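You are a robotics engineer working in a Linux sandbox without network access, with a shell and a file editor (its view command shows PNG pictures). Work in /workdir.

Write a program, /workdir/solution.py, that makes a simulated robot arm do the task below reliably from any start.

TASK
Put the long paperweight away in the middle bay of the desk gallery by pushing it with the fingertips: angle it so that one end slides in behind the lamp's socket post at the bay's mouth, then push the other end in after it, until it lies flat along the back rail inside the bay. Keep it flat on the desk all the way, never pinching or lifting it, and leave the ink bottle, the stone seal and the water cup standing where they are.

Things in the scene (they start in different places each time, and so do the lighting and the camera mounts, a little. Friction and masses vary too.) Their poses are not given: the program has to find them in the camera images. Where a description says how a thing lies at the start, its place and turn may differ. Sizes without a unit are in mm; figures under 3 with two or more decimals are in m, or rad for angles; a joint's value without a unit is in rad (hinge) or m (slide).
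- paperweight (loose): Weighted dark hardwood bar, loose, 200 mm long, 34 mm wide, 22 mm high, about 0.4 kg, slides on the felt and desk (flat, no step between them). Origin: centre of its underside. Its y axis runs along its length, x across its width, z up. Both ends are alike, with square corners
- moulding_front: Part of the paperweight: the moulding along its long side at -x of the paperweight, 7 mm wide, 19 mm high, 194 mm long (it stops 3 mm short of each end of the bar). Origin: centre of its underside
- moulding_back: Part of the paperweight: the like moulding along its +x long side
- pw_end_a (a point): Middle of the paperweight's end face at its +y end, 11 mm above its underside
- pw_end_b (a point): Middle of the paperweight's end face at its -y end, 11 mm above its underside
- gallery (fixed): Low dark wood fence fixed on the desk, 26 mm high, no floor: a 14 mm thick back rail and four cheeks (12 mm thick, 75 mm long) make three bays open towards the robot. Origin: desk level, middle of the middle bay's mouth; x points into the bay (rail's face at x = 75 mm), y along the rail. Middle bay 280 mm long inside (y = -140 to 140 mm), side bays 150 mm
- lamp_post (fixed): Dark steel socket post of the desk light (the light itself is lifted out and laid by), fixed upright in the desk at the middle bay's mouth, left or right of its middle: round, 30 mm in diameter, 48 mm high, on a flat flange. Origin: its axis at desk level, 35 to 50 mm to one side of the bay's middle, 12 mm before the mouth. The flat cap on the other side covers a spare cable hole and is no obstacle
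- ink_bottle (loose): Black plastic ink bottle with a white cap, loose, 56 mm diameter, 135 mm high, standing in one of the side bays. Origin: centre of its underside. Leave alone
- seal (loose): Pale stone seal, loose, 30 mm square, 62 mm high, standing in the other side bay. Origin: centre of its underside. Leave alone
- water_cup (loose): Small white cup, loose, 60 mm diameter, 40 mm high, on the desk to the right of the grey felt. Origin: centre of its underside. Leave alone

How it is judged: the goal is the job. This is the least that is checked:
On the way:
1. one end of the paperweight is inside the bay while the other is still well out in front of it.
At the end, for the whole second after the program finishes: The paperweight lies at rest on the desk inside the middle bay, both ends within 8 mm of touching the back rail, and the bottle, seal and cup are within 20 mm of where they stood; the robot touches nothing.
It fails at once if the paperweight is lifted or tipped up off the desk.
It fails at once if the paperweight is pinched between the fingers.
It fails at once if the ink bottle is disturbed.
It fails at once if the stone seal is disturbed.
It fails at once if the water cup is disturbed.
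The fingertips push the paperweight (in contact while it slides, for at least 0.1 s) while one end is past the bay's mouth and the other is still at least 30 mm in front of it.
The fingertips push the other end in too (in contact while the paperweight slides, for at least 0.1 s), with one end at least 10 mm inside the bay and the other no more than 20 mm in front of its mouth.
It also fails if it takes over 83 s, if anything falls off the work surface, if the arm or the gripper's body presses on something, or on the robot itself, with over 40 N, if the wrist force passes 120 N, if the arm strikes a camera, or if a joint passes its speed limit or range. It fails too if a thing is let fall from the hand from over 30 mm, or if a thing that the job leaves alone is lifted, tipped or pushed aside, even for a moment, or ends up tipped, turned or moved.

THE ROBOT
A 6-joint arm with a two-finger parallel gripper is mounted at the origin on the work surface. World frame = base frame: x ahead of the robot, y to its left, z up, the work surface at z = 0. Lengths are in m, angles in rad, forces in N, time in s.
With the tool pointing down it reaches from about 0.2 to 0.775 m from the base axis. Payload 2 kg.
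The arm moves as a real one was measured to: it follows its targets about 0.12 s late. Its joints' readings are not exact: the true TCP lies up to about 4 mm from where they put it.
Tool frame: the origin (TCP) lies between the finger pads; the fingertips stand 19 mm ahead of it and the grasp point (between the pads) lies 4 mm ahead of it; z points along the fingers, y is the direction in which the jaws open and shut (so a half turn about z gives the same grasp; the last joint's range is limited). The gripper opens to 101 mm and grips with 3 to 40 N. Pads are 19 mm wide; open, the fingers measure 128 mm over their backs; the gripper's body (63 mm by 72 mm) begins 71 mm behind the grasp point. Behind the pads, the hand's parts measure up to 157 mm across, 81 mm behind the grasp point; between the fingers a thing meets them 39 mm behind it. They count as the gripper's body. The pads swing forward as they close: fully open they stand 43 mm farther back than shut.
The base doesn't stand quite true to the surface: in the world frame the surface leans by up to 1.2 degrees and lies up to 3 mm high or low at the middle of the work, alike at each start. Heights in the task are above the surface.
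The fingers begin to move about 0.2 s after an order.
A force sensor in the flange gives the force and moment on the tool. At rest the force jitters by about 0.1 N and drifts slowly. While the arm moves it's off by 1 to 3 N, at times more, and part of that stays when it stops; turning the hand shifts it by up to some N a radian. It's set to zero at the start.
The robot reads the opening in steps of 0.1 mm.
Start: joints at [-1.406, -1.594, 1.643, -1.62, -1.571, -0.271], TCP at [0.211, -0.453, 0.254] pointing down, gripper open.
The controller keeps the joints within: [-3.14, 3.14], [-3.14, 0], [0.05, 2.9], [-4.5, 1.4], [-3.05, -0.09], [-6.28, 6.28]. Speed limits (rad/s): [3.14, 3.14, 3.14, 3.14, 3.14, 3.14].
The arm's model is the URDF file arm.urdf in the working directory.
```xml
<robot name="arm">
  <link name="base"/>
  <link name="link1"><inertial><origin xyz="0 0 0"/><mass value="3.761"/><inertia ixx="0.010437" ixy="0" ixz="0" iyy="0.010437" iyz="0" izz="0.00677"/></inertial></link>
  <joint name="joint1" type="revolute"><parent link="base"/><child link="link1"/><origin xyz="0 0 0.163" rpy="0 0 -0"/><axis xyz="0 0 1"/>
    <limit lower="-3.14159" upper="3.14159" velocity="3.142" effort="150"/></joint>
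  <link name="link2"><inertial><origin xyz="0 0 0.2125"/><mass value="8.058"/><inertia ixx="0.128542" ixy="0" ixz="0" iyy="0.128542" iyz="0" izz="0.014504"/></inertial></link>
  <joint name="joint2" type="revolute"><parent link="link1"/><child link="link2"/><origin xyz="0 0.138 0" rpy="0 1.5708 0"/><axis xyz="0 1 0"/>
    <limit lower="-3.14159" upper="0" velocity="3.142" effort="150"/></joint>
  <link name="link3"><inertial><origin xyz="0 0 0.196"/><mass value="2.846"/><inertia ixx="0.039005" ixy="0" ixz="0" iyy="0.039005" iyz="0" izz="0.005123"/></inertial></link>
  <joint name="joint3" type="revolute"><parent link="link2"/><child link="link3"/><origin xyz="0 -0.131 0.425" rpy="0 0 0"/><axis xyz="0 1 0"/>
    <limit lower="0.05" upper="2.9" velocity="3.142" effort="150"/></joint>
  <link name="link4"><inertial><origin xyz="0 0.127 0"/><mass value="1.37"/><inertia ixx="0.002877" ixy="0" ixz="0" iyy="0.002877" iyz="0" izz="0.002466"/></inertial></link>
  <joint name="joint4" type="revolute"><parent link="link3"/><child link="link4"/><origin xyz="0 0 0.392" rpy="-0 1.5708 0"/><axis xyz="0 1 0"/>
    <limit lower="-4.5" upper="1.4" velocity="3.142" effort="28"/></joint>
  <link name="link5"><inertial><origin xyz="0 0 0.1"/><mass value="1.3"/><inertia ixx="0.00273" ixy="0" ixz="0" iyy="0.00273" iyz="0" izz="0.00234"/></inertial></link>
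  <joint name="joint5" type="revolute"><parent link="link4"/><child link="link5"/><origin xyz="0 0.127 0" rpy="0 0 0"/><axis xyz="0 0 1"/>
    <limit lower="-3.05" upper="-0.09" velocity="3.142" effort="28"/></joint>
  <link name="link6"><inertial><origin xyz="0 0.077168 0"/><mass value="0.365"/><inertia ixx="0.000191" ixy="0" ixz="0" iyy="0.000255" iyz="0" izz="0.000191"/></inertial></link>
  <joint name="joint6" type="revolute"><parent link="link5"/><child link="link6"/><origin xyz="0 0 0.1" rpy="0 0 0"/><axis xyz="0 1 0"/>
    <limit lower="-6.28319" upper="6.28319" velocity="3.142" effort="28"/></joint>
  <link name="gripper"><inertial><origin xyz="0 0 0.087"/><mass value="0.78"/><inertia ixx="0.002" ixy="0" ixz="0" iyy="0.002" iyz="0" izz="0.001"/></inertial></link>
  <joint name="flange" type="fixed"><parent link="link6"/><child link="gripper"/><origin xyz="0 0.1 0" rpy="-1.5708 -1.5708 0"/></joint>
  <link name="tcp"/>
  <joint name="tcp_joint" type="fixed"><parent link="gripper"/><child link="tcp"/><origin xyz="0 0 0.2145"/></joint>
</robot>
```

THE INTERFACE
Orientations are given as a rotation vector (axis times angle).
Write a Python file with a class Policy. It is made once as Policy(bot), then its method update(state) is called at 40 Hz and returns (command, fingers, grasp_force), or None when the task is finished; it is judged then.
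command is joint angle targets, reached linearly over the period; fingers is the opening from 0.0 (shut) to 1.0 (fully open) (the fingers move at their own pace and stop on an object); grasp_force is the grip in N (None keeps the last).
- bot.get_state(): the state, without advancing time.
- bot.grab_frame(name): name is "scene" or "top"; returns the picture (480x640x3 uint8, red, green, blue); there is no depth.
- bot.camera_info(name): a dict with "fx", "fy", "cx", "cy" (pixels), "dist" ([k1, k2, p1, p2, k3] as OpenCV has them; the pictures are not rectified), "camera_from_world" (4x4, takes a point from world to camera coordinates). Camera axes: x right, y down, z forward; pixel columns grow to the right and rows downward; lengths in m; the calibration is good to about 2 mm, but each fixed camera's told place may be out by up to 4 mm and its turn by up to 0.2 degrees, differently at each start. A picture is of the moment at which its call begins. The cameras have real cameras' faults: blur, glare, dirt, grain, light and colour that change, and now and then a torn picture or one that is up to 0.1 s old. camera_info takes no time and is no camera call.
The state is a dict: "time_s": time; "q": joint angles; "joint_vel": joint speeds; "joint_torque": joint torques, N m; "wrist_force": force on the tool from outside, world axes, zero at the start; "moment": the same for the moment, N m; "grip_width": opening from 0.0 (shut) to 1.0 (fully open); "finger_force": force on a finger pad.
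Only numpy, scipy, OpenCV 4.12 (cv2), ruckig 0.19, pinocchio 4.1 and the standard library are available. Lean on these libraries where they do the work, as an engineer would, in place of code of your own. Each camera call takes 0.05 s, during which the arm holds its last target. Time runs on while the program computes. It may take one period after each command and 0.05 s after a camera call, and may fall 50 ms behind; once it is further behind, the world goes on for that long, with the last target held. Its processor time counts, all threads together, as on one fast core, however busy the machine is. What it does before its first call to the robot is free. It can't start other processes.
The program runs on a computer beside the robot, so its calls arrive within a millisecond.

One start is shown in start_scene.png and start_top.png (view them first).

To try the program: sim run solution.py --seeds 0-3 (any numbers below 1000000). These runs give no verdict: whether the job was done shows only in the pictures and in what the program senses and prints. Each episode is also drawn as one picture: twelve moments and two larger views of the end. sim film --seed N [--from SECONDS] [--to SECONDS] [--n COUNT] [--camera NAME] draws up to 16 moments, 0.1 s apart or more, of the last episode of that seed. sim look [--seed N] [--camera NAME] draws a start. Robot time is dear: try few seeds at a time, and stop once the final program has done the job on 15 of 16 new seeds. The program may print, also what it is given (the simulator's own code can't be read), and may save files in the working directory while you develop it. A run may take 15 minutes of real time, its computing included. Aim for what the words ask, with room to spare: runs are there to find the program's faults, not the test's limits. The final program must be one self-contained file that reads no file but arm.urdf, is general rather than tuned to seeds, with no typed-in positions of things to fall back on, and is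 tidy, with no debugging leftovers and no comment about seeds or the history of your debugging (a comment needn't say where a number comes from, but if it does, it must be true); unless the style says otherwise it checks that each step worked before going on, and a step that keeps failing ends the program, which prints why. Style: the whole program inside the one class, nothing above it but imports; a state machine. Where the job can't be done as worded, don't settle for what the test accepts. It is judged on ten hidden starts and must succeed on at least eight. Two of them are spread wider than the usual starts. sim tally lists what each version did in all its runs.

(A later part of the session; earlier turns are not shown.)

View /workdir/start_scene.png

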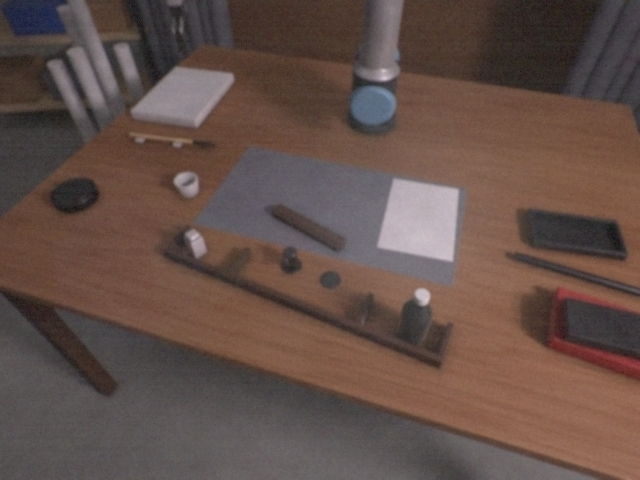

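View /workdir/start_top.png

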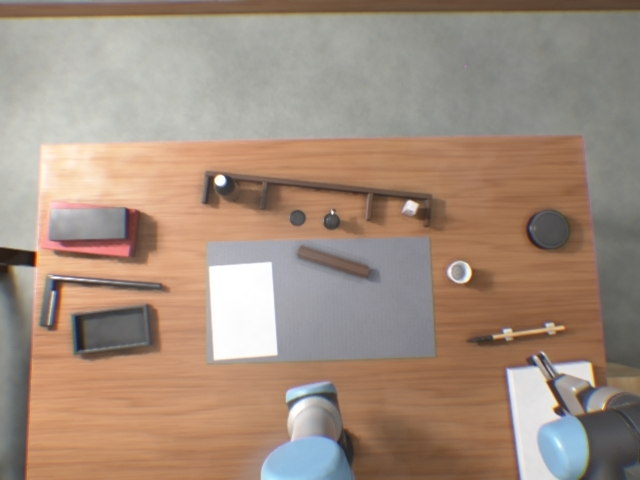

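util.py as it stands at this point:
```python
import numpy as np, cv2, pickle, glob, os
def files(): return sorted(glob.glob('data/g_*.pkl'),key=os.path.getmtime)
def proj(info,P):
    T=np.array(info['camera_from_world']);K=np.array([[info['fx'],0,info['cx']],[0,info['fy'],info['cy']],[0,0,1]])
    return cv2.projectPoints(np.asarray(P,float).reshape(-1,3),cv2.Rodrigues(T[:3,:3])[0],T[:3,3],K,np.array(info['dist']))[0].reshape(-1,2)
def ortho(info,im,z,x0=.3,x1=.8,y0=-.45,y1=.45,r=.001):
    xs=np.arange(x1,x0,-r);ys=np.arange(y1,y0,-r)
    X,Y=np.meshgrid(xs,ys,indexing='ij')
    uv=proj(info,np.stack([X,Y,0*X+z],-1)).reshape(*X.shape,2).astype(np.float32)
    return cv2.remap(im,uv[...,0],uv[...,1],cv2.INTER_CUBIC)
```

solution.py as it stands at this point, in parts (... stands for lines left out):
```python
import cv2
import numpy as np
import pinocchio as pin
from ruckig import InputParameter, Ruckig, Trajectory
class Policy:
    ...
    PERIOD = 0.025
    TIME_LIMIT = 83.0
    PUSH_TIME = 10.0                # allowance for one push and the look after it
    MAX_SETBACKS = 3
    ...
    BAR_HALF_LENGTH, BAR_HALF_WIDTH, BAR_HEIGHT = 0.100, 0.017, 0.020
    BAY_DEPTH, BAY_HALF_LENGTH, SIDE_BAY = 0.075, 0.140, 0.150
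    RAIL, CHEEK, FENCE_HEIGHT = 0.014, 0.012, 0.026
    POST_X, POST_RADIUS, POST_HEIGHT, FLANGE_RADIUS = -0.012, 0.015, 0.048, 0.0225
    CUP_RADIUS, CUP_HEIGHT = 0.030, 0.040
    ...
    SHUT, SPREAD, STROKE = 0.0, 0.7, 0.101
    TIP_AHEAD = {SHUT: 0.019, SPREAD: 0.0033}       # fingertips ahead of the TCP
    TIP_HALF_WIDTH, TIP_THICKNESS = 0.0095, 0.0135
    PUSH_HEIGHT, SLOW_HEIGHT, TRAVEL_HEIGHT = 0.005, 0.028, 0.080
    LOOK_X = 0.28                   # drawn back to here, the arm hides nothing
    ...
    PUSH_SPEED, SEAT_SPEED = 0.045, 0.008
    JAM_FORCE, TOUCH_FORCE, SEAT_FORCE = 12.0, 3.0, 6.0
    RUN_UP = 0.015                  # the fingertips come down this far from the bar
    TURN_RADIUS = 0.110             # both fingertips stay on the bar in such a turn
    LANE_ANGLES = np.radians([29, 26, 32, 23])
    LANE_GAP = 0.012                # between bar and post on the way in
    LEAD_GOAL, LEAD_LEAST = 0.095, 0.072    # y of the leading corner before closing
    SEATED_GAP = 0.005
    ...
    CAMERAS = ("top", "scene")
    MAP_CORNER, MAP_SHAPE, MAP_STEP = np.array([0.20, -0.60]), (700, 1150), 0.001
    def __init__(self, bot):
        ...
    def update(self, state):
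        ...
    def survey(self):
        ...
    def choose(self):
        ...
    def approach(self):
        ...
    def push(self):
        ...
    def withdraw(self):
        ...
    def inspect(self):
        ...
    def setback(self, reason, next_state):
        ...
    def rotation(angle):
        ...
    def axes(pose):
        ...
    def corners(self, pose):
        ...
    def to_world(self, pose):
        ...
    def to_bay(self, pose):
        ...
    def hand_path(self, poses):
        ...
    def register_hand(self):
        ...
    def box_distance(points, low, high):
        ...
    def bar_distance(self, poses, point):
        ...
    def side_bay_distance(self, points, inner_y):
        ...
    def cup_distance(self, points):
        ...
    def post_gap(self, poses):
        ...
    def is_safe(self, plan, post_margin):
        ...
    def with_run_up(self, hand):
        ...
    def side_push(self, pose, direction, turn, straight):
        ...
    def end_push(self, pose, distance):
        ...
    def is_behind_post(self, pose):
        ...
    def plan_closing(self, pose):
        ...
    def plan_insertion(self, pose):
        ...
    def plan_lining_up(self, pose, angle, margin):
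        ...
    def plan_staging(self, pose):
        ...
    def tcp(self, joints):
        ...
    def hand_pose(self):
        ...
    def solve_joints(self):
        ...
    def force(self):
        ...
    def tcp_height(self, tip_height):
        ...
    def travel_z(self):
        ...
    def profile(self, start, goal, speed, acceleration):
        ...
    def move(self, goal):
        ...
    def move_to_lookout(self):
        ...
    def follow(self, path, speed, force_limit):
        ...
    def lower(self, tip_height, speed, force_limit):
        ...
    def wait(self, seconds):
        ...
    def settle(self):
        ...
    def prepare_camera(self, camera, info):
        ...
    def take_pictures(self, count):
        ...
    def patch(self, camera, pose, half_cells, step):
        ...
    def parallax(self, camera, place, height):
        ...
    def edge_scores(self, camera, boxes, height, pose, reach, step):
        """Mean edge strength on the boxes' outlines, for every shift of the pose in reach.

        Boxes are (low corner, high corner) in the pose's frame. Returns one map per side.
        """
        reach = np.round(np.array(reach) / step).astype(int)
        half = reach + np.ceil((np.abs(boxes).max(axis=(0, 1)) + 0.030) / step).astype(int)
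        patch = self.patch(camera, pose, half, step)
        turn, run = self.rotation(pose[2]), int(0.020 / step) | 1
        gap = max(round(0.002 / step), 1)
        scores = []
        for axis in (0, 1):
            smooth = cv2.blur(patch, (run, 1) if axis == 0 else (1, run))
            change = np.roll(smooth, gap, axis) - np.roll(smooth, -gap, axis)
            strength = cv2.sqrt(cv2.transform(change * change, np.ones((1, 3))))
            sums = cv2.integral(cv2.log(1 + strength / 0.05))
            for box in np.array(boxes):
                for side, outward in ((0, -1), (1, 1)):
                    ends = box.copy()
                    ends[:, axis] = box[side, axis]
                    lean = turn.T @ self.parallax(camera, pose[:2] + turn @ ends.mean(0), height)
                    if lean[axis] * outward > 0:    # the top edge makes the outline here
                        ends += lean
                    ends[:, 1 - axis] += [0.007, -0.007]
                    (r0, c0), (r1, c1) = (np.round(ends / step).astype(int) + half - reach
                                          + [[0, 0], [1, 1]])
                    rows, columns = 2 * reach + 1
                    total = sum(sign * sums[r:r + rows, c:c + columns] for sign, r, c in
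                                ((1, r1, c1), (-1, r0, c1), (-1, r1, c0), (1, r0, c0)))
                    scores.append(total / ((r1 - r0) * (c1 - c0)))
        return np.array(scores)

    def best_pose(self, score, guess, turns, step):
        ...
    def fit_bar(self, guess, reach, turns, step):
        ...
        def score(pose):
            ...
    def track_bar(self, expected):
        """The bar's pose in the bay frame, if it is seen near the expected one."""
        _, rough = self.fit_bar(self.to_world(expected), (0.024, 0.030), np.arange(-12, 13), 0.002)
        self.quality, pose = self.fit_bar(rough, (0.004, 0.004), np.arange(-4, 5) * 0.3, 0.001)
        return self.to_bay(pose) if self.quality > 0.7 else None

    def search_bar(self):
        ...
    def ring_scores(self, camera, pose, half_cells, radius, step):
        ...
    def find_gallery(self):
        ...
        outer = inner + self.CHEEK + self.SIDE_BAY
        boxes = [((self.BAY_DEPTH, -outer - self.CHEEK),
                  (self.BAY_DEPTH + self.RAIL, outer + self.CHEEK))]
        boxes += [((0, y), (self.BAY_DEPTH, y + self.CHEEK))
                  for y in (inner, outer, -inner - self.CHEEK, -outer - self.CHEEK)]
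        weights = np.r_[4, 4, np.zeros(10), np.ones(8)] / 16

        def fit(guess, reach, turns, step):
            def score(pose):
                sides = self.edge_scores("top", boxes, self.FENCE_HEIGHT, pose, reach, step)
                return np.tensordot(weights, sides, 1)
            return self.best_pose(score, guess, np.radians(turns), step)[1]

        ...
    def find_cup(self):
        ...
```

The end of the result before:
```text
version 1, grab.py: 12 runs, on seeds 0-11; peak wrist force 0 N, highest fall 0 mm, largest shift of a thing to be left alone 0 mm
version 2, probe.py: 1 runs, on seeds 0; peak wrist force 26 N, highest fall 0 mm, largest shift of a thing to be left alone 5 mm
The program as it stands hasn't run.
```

```bash
cd /workdir; python - <<'E'
s=open('solution.py').read()
s=s[:s.index("        def fit(guess, reach, turns, step):")]
s+='''        def fit(cameras, guess, reach, turns, step):
            def score(pose):
                return sum(np.tensordot(weights, self.edge_scores(
                    camera, boxes, self.FENCE_HEIGHT, pose, reach, step), 1) for camera in cameras)
            return self.best_pose(score, guess, np.radians(turns), step)[1]

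        within_reach = np.array([0.600, 0.0, 0.0])
        pose = fit(self.CAMERAS, within_reach, (0.170, 0.250), np.arange(-24, 25, 1.5), 0.004)
        pose = fit(["top"], pose, (0.012, 0.012), np.arange(-7, 8) * 0.2, 0.0015)
        self.yaw = pose[2]

        # Two dark grey discs on the wood, at equal distances either side of the middle
        pose[:2] += self.rotation(self.yaw) @ [self.POST_X, 0]
        reach, spans = 20, np.arange(32, 54)
        pairs = {}
        for camera in self.CAMERAS:
            rings = self.ring_scores(camera, pose, (reach, reach + spans[-1]),
                                     self.FLANGE_RADIUS, 0.001) @ [1.0, 0.5, 0.5]
            left, right = ([rings[:, spans[-1] + side * span:][:, :2 * reach + 1]
                            for span in spans] for side in (1, -1))
            pairs[camera] = np.add(left, right) / 2
        index = sum(pair.max(axis=(1, 2)) for pair in pairs.values()).argmax()
        middles = {}
        for camera, pair in pairs.items():
            cell = np.array(np.unravel_index(pair[index].argmax(), pair[index].shape))
            middles[camera] = pose[:2] + self.rotation(self.yaw) @ (cell - reach) * 0.001
        self.disc_quality = [pair[index].max() for pair in pairs.values()]
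        if (max(self.disc_quality) < 0.15
                or np.linalg.norm(middles["top"] - middles["scene"]) > 0.025):
            return False
        # Each camera is a little out: work in the frame that lies between the two
        middle = np.mean(list(middles.values()), axis=0)
        self.shift = {camera: middles[camera] - middle for camera in self.CAMERAS}
        self.origin = middle - self.rotation(self.yaw) @ [self.POST_X, 0]
        self.post = np.array([self.POST_X, spans[index] * 0.001])

        evidence = [self.post_evidence(side * self.post[1]) for side in (1, -1)]
        self.evidence = evidence
        self.mirror = 1 if evidence[0] > evidence[1] else -1
        return abs(evidence[0] - evidence[1]) > 0.02

    def post_evidence(self, y):
        """How clearly the slanting camera sees a post's top above the disc at this y."""
        foot = self.origin + self.rotation(self.yaw) @ [self.POST_X, y]
        top = foot + self.parallax("scene", foot, self.POST_HEIGHT)
        rings = self.ring_scores("scene", np.array([*top, 0.0]), (3, 3), self.POST_RADIUS, 0.001)
        return (rings @ [1.0, 0.5, 0.5]).max()

    def find_cup(self):
        """The cup's place in the bay frame: a pale rim to the robot's right of the bay."""
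        pose = np.array([*(self.origin + [-0.120, -0.330]), 0.0])
        half, step = np.array([90, 110]), 0.002
        rings = self.ring_scores("top", pose, half, self.CUP_RADIUS, step) @ [-1.0, 0.5, 0.5]
        cell = np.array(np.unravel_index(rings.argmax(), rings.shape))
        rim = pose[:2] + (cell - half) * step
        self.cup_quality = rings.max()
        if rings.max() < 0.1:
            return None
        foot = rim - (rim - self.eye["top"][:2]) * self.CUP_HEIGHT / self.eye["top"][2]
        return self.to_bay(np.array([*foot, 0.0]))[:2]
'''
s=s.replace("ends[:, 1 - axis] += [0.007, -0.007]","ends[:, 1 - axis] += [0.004, -0.004]")
open('solution.py','w').write(s)
E
cat > off.py <<'E'
from util import *
from solution import Policy
import time
class Bot:
    def __init__(s,d): s.d=d; s.i={'top':0,'scene':0}
    def camera_info(s,n): return s.d['info'][n]
    def get_state(s): return s.d['st']
    def grab_frame(s,n):
        s.i[n]+=1; return s.d[n][(s.i[n]-1)%len(s.d[n])]
def draw(p,d,bar,extra=None,lim=(-.22,.11,-.25,.25),r=.001):
    out=[]
    for n in('top','scene'):
        im=np.median(d[n],0); im=(im*(130/np.median(im[150:330,200:440]))**(1 if n=='scene' else 0)).clip(0,255).astype(np.uint8)
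        xs=np.arange(lim[1],lim[0],-r);ys=np.arange(lim[3],lim[2],-r)
        X,Y=np.meshgrid(xs,ys,indexing='ij');R=p.rotation(p.yaw)
        W=np.stack([X,Y],-1)@R.T+p.origin+p.shift[n]
        uv=proj(d['info'][n],np.dstack([W,0*X])).reshape(*X.shape,2).astype(np.float32)
        o=cv2.remap(im,uv[...,0],uv[...,1],cv2.INTER_CUBIC)
        def px(b,h):
            w=p.origin+R@(np.array(b)*[1,p.mirror]); w=w+p.parallax(n,w,h); g=R.T@(w-p.origin)
            return (int(round((lim[3]-g[1])/r)),int(round((lim[1]-g[0])/r)))
        for b,col in((bar,(0,255,0)),(extra,(255,255,0))):
            if b is None: continue
            C=p.corners(b)[[0,1,3,2]]
            for i in range(4):
                a,c=C[i],C[(i+1)%4]
                for t0,t1 in((0,.2),(.8,1)): cv2.line(o,px(a+(c-a)*t0,.02),px(a+(c-a)*t1,.02),col,1)
        cv2.circle(o,px(p.post,.048),int(.015/r),(255,0,0),1);cv2.circle(o,px(p.post*[1,-1],0),int(.0225/r),(0,255,255),1)
        for s in(-1,1):
            cv2.line(o,px((0,s*.14),.026),px((.075,s*.14),.026),(0,255,255),1);cv2.line(o,px((.075,s*.12),.026),px((.075,s*.14),.026),(0,255,255),1)
        out.append(o)
    return np.hstack(out)
def tile(ims,name,c=2):
    while len(ims)%c: ims.append(0*ims[0])
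    cv2.imwrite(name,np.vstack([np.hstack(ims[i:i+c]) for i in range(0,len(ims),c)])[...,::-1])
if __name__=='__main__':
  ims=[]
  for f in files():
    d=pickle.load(open(f,'rb'));p=Policy(Bot(d));t=time.process_time()
    p.take_pictures(5);t1=time.process_time();ok=p.find_gallery();t2=time.process_time()
    if not ok: print(f,'FAIL',p.disc_quality);continue
    p.cup=p.find_cup();p.bar=p.search_bar();t3=time.process_time()
    pl=p.plan_staging(p.bar) if p.bar is not None else None;t4=time.process_time()
    np.set_printoptions(precision=3,suppress=True,linewidth=200)
    print(len(ims),p.origin,round(p.yaw,3),p.mirror,p.post[1].round(3),'sh',p.shift['top']*2000,'dq',np.array(p.disc_quality),'ev',np.array(p.evidence),'cup',p.to_world(np.r_[p.cup,0])[:2] if p.cup is not None else None,round(p.cup_quality,2),'bar',p.bar,round(p.quality,2),pl and (pl['kind'],pl['bar'][-1]),np.diff([t,t1,t2,t3,t4]).round(1))
    ims.append(draw(p,d,p.bar))
  for k in range(0,len(ims),12): tile(ims[k:k+12],f'a{k}.png')
E
python off.py
```

View /workdir/a0.png

```text
0 [0.639 0.143] -0.094 -1 0.047 sh [ 2.893 -1.278] dq [0.315 0.25 ] ev [-0.035  0.17 ] cup [ 0.655 -0.101] 0.15 bar [-0.131 -0.034 -0.204] 1.23 ('end', array([-0.12 , -0.083, -0.204])) [0.6 1.5 1.1 0. ]
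1 [0.664 0.15 ] 0.147 1 0.04 sh [-3.001  6.633] dq [0.224 0.206] ev [ 0.102 -0.03 ] cup None 0.09 bar [-0.124 -0.024  0.185] 0.86 ('end', array([-0.13 , -0.059,  0.185])) [0.4 1.3 1.  0. ]
2 [0.674 0.081] -0.131 1 0.042 sh [ 7.932 -1.044] dq [0.398 0.278] ev [ 0.204 -0.032] cup [ 0.497 -0.395] 0.39 bar [-0.127 -0.015 -0.236] 1.18 ('side', array([-0.155, -0.018,  0.014])) [0.4 1.4 1.1 0.2]
3 [ 0.592 -0.01 ] -0.164 1 0.042 sh [11.832  4.123] dq [0.206 0.194] ev [ 0.121 -0.002] cup [ 0.491 -0.381] 0.34 bar [-0.139  0.024 -0.192] 1.22 ('end', array([-0.118, -0.084, -0.192])) [0.4 1.5 1.1 0.1]
4 [0.616 0.088] -0.037 -1 0.039 sh [-1.036 -0.963] dq [0.392 0.236] ev [-0.04   0.144] cup [ 0.476 -0.378] 0.36 bar [-0.12  -0.047 -0.229] 1.13 ('side', array([-0.148, -0.049,  0.021])) [0.4 1.3 1.  0.1]
5 [0.564 0.046] -0.086 1 0.039 sh [ 2.818 -2.249] dq [0.3   0.176] ev [ 0.093 -0.006] cup [ 0.496 -0.425] 0.32 bar [-0.131 -0.002 -0.244] 1.41 ('side', array([-0.158, -0.005,  0.006])) [0.4 1.4 1.1 0.2]
6 [ 0.638 -0.049] -0.138 1 0.044 sh [2.118 0.716] dq [0.323 0.224] ev [ 0.155 -0.013] cup [ 0.485 -0.418] 0.33 bar [-0.125  0.066 -0.23 ] 1.21 ('side', array([-0.152,  0.063,  0.02 ])) [0.3 1.4 1.1 0.2]
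7 [0.645 0.05 ] -0.075 -1 0.048 sh [1.222 2.917] dq [0.267 0.212] ev [-0.016  0.113] cup [ 0.482 -0.384] 0.28 bar [-0.122 -0.051 -0.044] 1.1 ('end', array([-0.121, -0.071, -0.044])) [0.3 1.3 1.1 0. ]
8 [0.6   0.077] 0.093 -1 0.044 sh [-0.996 -0.092] dq [0.36  0.249] ev [-0.     0.148] cup [ 0.474 -0.437] 0.34 bar [-0.137 -0.044 -0.119] 1.53 ('end', array([-0.132, -0.079, -0.119])) [0.3 1.5 1.2 0. ]
9 [0.642 0.065] 0.089 -1 0.039 sh [ 9.053 -0.196] dq [0.255 0.231] ev [-0.038  0.107] cup [ 0.468 -0.414] 0.25 bar [-0.125 -0.064 -0.094] 1.23 ('side', array([-0.034, -0.092,  0.506])) [0.4 1.5 1.2 0. ]
10 [ 0.565 -0.107] -0.115 1 0.049 sh [-0.345 -2.98 ] dq [0.256 0.173] ev [0.078 0.003] cup [ 0.404 -0.366] 0.36 bar [-0.122  0.044  0.175] 1.22 ('end', array([-0.138, -0.049,  0.175])) [0.4 1.6 1.2 0. ]
11 [0.611 0.068] -0.15 -1 0.041 sh [0.449 2.966] dq [0.061 0.246] ev [-0.054  0.121] cup [ 0.436 -0.382] 0.22 bar None 0.68 None [0.4 1.4 1.2 0. ]
```

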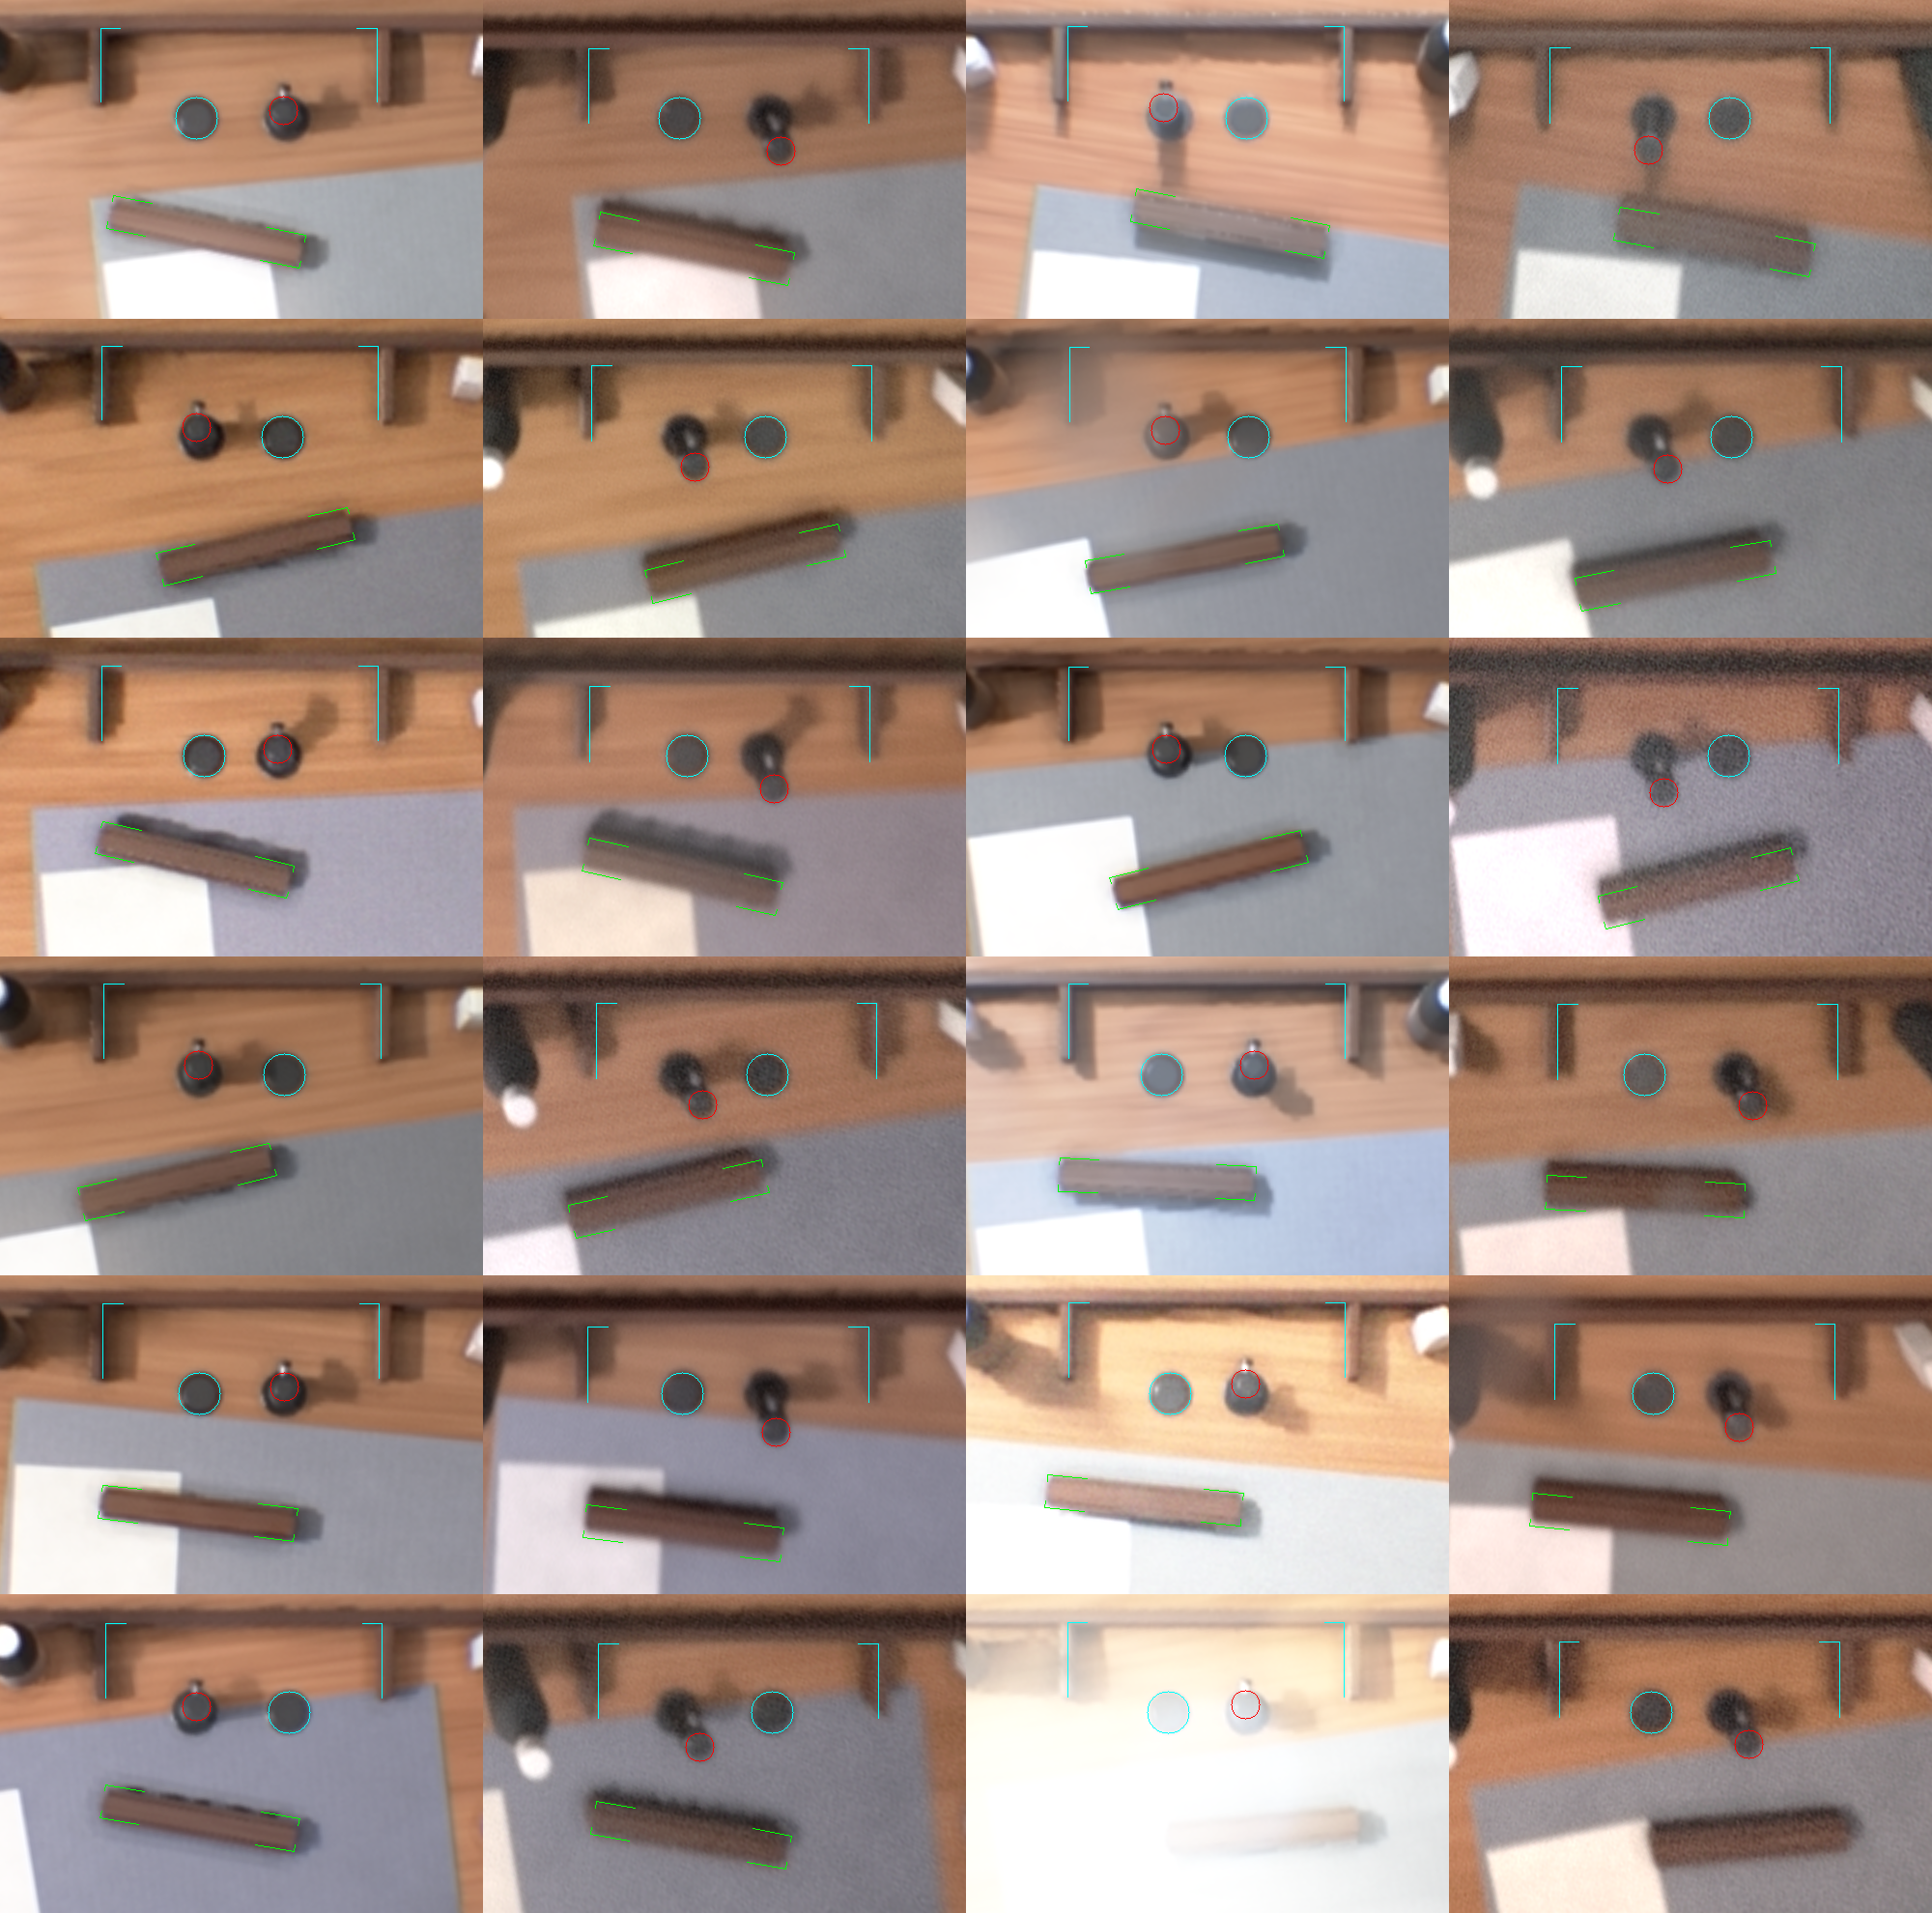

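```bash
cd /workdir; python - <<'E'
s=open('solution.py').read()
s=s.replace("self.quality > 0.7","self.quality > 0.5")
s=s.replace('''a pale rim to the robot's right of the bay."""
        pose = np.array([*(self.origin + [-0.120, -0.330]), 0.0])
        half, step = np.array([90, 110]), 0.002''','''a pale rim on the robot's right."""
        pose = np.array([0.480, -0.400, 0.0])
        half, step = np.array([90, 90]), 0.002''')
open('solution.py','w').write(s)
E
cat > wrap.py <<'E'


import pickle, zlib
Base = Policy
class Rec:
    def __init__(s, bot): s.bot=bot; s.fr={'top':[],'scene':[]}
    def camera_info(s,n): return s.bot.camera_info(n)
    def get_state(s): return s.bot.get_state()
    def grab_frame(s,n):
        f=s.bot.grab_frame(n); s.fr[n].append(f); return f
class Policy(Base):
    def __init__(s, bot):
        np.set_printoptions(precision=4,suppress=True,linewidth=200)
        s.looks=[]; s.log=[]; s.lastplan=None
        super().__init__(Rec(bot))
    def take_pictures(s,c):
        s.bot.fr={'top':[],'scene':[]}; super().take_pictures(c)
        s.looks.append(dict(s.bot.fr,t=s.sensed['time_s'],exp=None if s.plan is None else s.plan['bar'][-1],kind=s.plan and s.plan['kind'],pushed=s.pushed_to))
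    def register_hand(s):
        place,ahead=s.pushed_to
        depth = s.BAR_HALF_LENGTH if s.plan["kind"] == "end" else s.BAR_HALF_WIDTH
        e=ahead@(place-s.to_world(s.bar)[:2]-s.hand_offset)+s.TIP_HALF_WIDTH+depth
        r=super().register_hand(); print('   reg err %.1f'%(e*1000),'off',(s.hand_offset*1000).round(1)); return r
    def choose(s):
        s.looks[-1]['bar']=s.bar
        d=s.looks[-1]['exp']
        print('t %.1f'%s.sensed['time_s'],'bar',(s.bar*[1000,1000,57.3]).round(1),'dev',None if d is None else ((s.bar-d)*[1000,1000,57.3]).round(1),'gap %.1f'%(1000*s.post_gap(s.bar)),'lead',(s.corners(s.bar)[3]*1000).round(0))
        r=yield from super().choose()
        if r=='approach': print('   plan',s.plan['kind'],(s.plan['bar'][-1]*[1000,1000,57.3]).round(1))
        return r
    def update(s,st):
        r=super().update(st)
        s.log.append((st['time_s'],s.state,s.hand_pose(),s.target.copy(),st['wrist_force'],s.force(),st['grip_width'],st['finger_force']))
        if r is None:
            info={n:s.bot.camera_info(n) for n in s.CAMERAS}
            k=zlib.crc32(np.array(info['top']['camera_from_world']).tobytes())
            print('key',k,'origin',s.origin,s.yaw,s.mirror,s.post,'desk',s.desk_z,'cup',s.cup)
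            pickle.dump(dict(info=info,st=st,looks=s.looks,log=s.log,geo={a:getattr(s,a) for a in('origin','yaw','mirror','post','shift','cup')}),open(f'data/r_{k}.pkl','wb'))
        return r
E
cat > show.py <<'E'
from off import *
import sys
ims=[]
for k in sys.argv[1:]:
    r=pickle.load(open(f'data/r_{k}.pkl','rb'));p=Policy(Bot(r));p.__dict__.update(r['geo'])
    for l in r['looks']: ims.append(draw(p,dict(l,info=r['info']),l.get('bar')))
tile(ims,'a.png')
E
cat solution.py wrap.py > dev.py; time sim run dev.py --seeds 0-1
```

```text
seed 0: ran (41.39 s, 0.37 s of it while the program computed)
  peaks (forces smoothed over 0.04 s; joint_speed as a share of its limit): {'wrist_N': 10.67, 'joint_speed': 0.75}
  printed:
    t 2.2 bar [-138.7   23.6  -11. ] dev None gap 95.9 lead [-141.  125.]
       plan end [-117.7  -84.4  -11. ]
       reg err -2.1 off [-0.1  1.9]
    t 12.7 bar [-115.3  -85.9  -12. ] dev [ 2.4 -1.5 -1. ] gap 95.7 lead [-119.   15.]
       plan side [-39.  -97.4  29. ]
       reg err -2.1 off [-2.1  2. ]
    t 21.1 bar [-36.2 -96.6  28.6] dev [ 2.7  0.8 -0.4] gap 28.5 lead [ 27. -17.]
       plan end [16.4  9.9 25.9]
       reg err -1.1 off [-2.7  1.6]
    t 30.2 bar [16.9 10.8 26.2] dev [0.4 0.9 0.3] gap 7.7 lead [76. 93.]
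       plan close [58.  -6.9  0. ]
       reg err 1.6 off [-2.   1.6]
    t 39.8 bar [59.  25.1 -0.3] dev [ 1.  32.  -0.3] gap 38.9 lead [ 75. 125.]
    done after 40.1 s: the paperweight is at the rail, gaps [-2. -0.] mm
    key 1814418682 origin [ 0.5923 -0.0104] -0.16406094968746698 1 [-0.012  0.042] desk -0.002123030922258611 cup [-0.0371 -0.3831]
seed 1: ran (42.05 s, 0.38 s of it while the program computed)
  peaks (forces smoothed over 0.04 s; joint_speed as a share of its limit): {'wrist_N': 12.8, 'joint_speed': 0.71}
  printed:
    t 2.2 bar [-123.4  -23.3   10.4] dev None gap 66.1 lead [-89.  72.]
       plan end [-132.4  -72.4   10.4]
       reg err 3.9 off [-0.1 -3.4]
    t 11.8 bar [-129.8  -68.8    9.6] dev [ 2.6  3.7 -0.8] gap 70.4 lead [-96.  27.]
       plan side [ -44.3 -109.    29. ]
       reg err -3.1 off [-2.9 -3.2]
    t 20.8 bar [ -40.7 -108.7   28. ] dev [ 3.6  0.4 -1. ] gap 37.5 lead [ 21. -28.]
       plan end [17.5 11.6 25.1]
       reg err -2.2 off [-3.5 -4.1]
    t 30.6 bar [19.3 12.9 25.5] dev [1.8 1.4 0.4] gap 7.9 lead [78. 96.]
       plan close [58.  -4.1  0. ]
       reg err -1.0 off [-4.  -4.1]
    t 40.4 bar [61.  25.9  0. ] dev [ 3. 30.  0.] gap 41.0 lead [ 78. 126.]
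    done after 40.8 s: the paperweight is at the rail, gaps [-3. -3.] mm
    key 2564601140 origin [0.6644 0.1494] 0.14660765716752366 1 [-0.012  0.04 ] desk -0.0016858579250509757 cup [-0.227  -0.5468]
seed 0 drawn, picture: /workdir/pics/film_15_0.png
seed 1 drawn, picture: /workdir/pics/film_15_1.png
2 run

real	1m48.300s
user	0m0.071s
sys	0m0.039s
```

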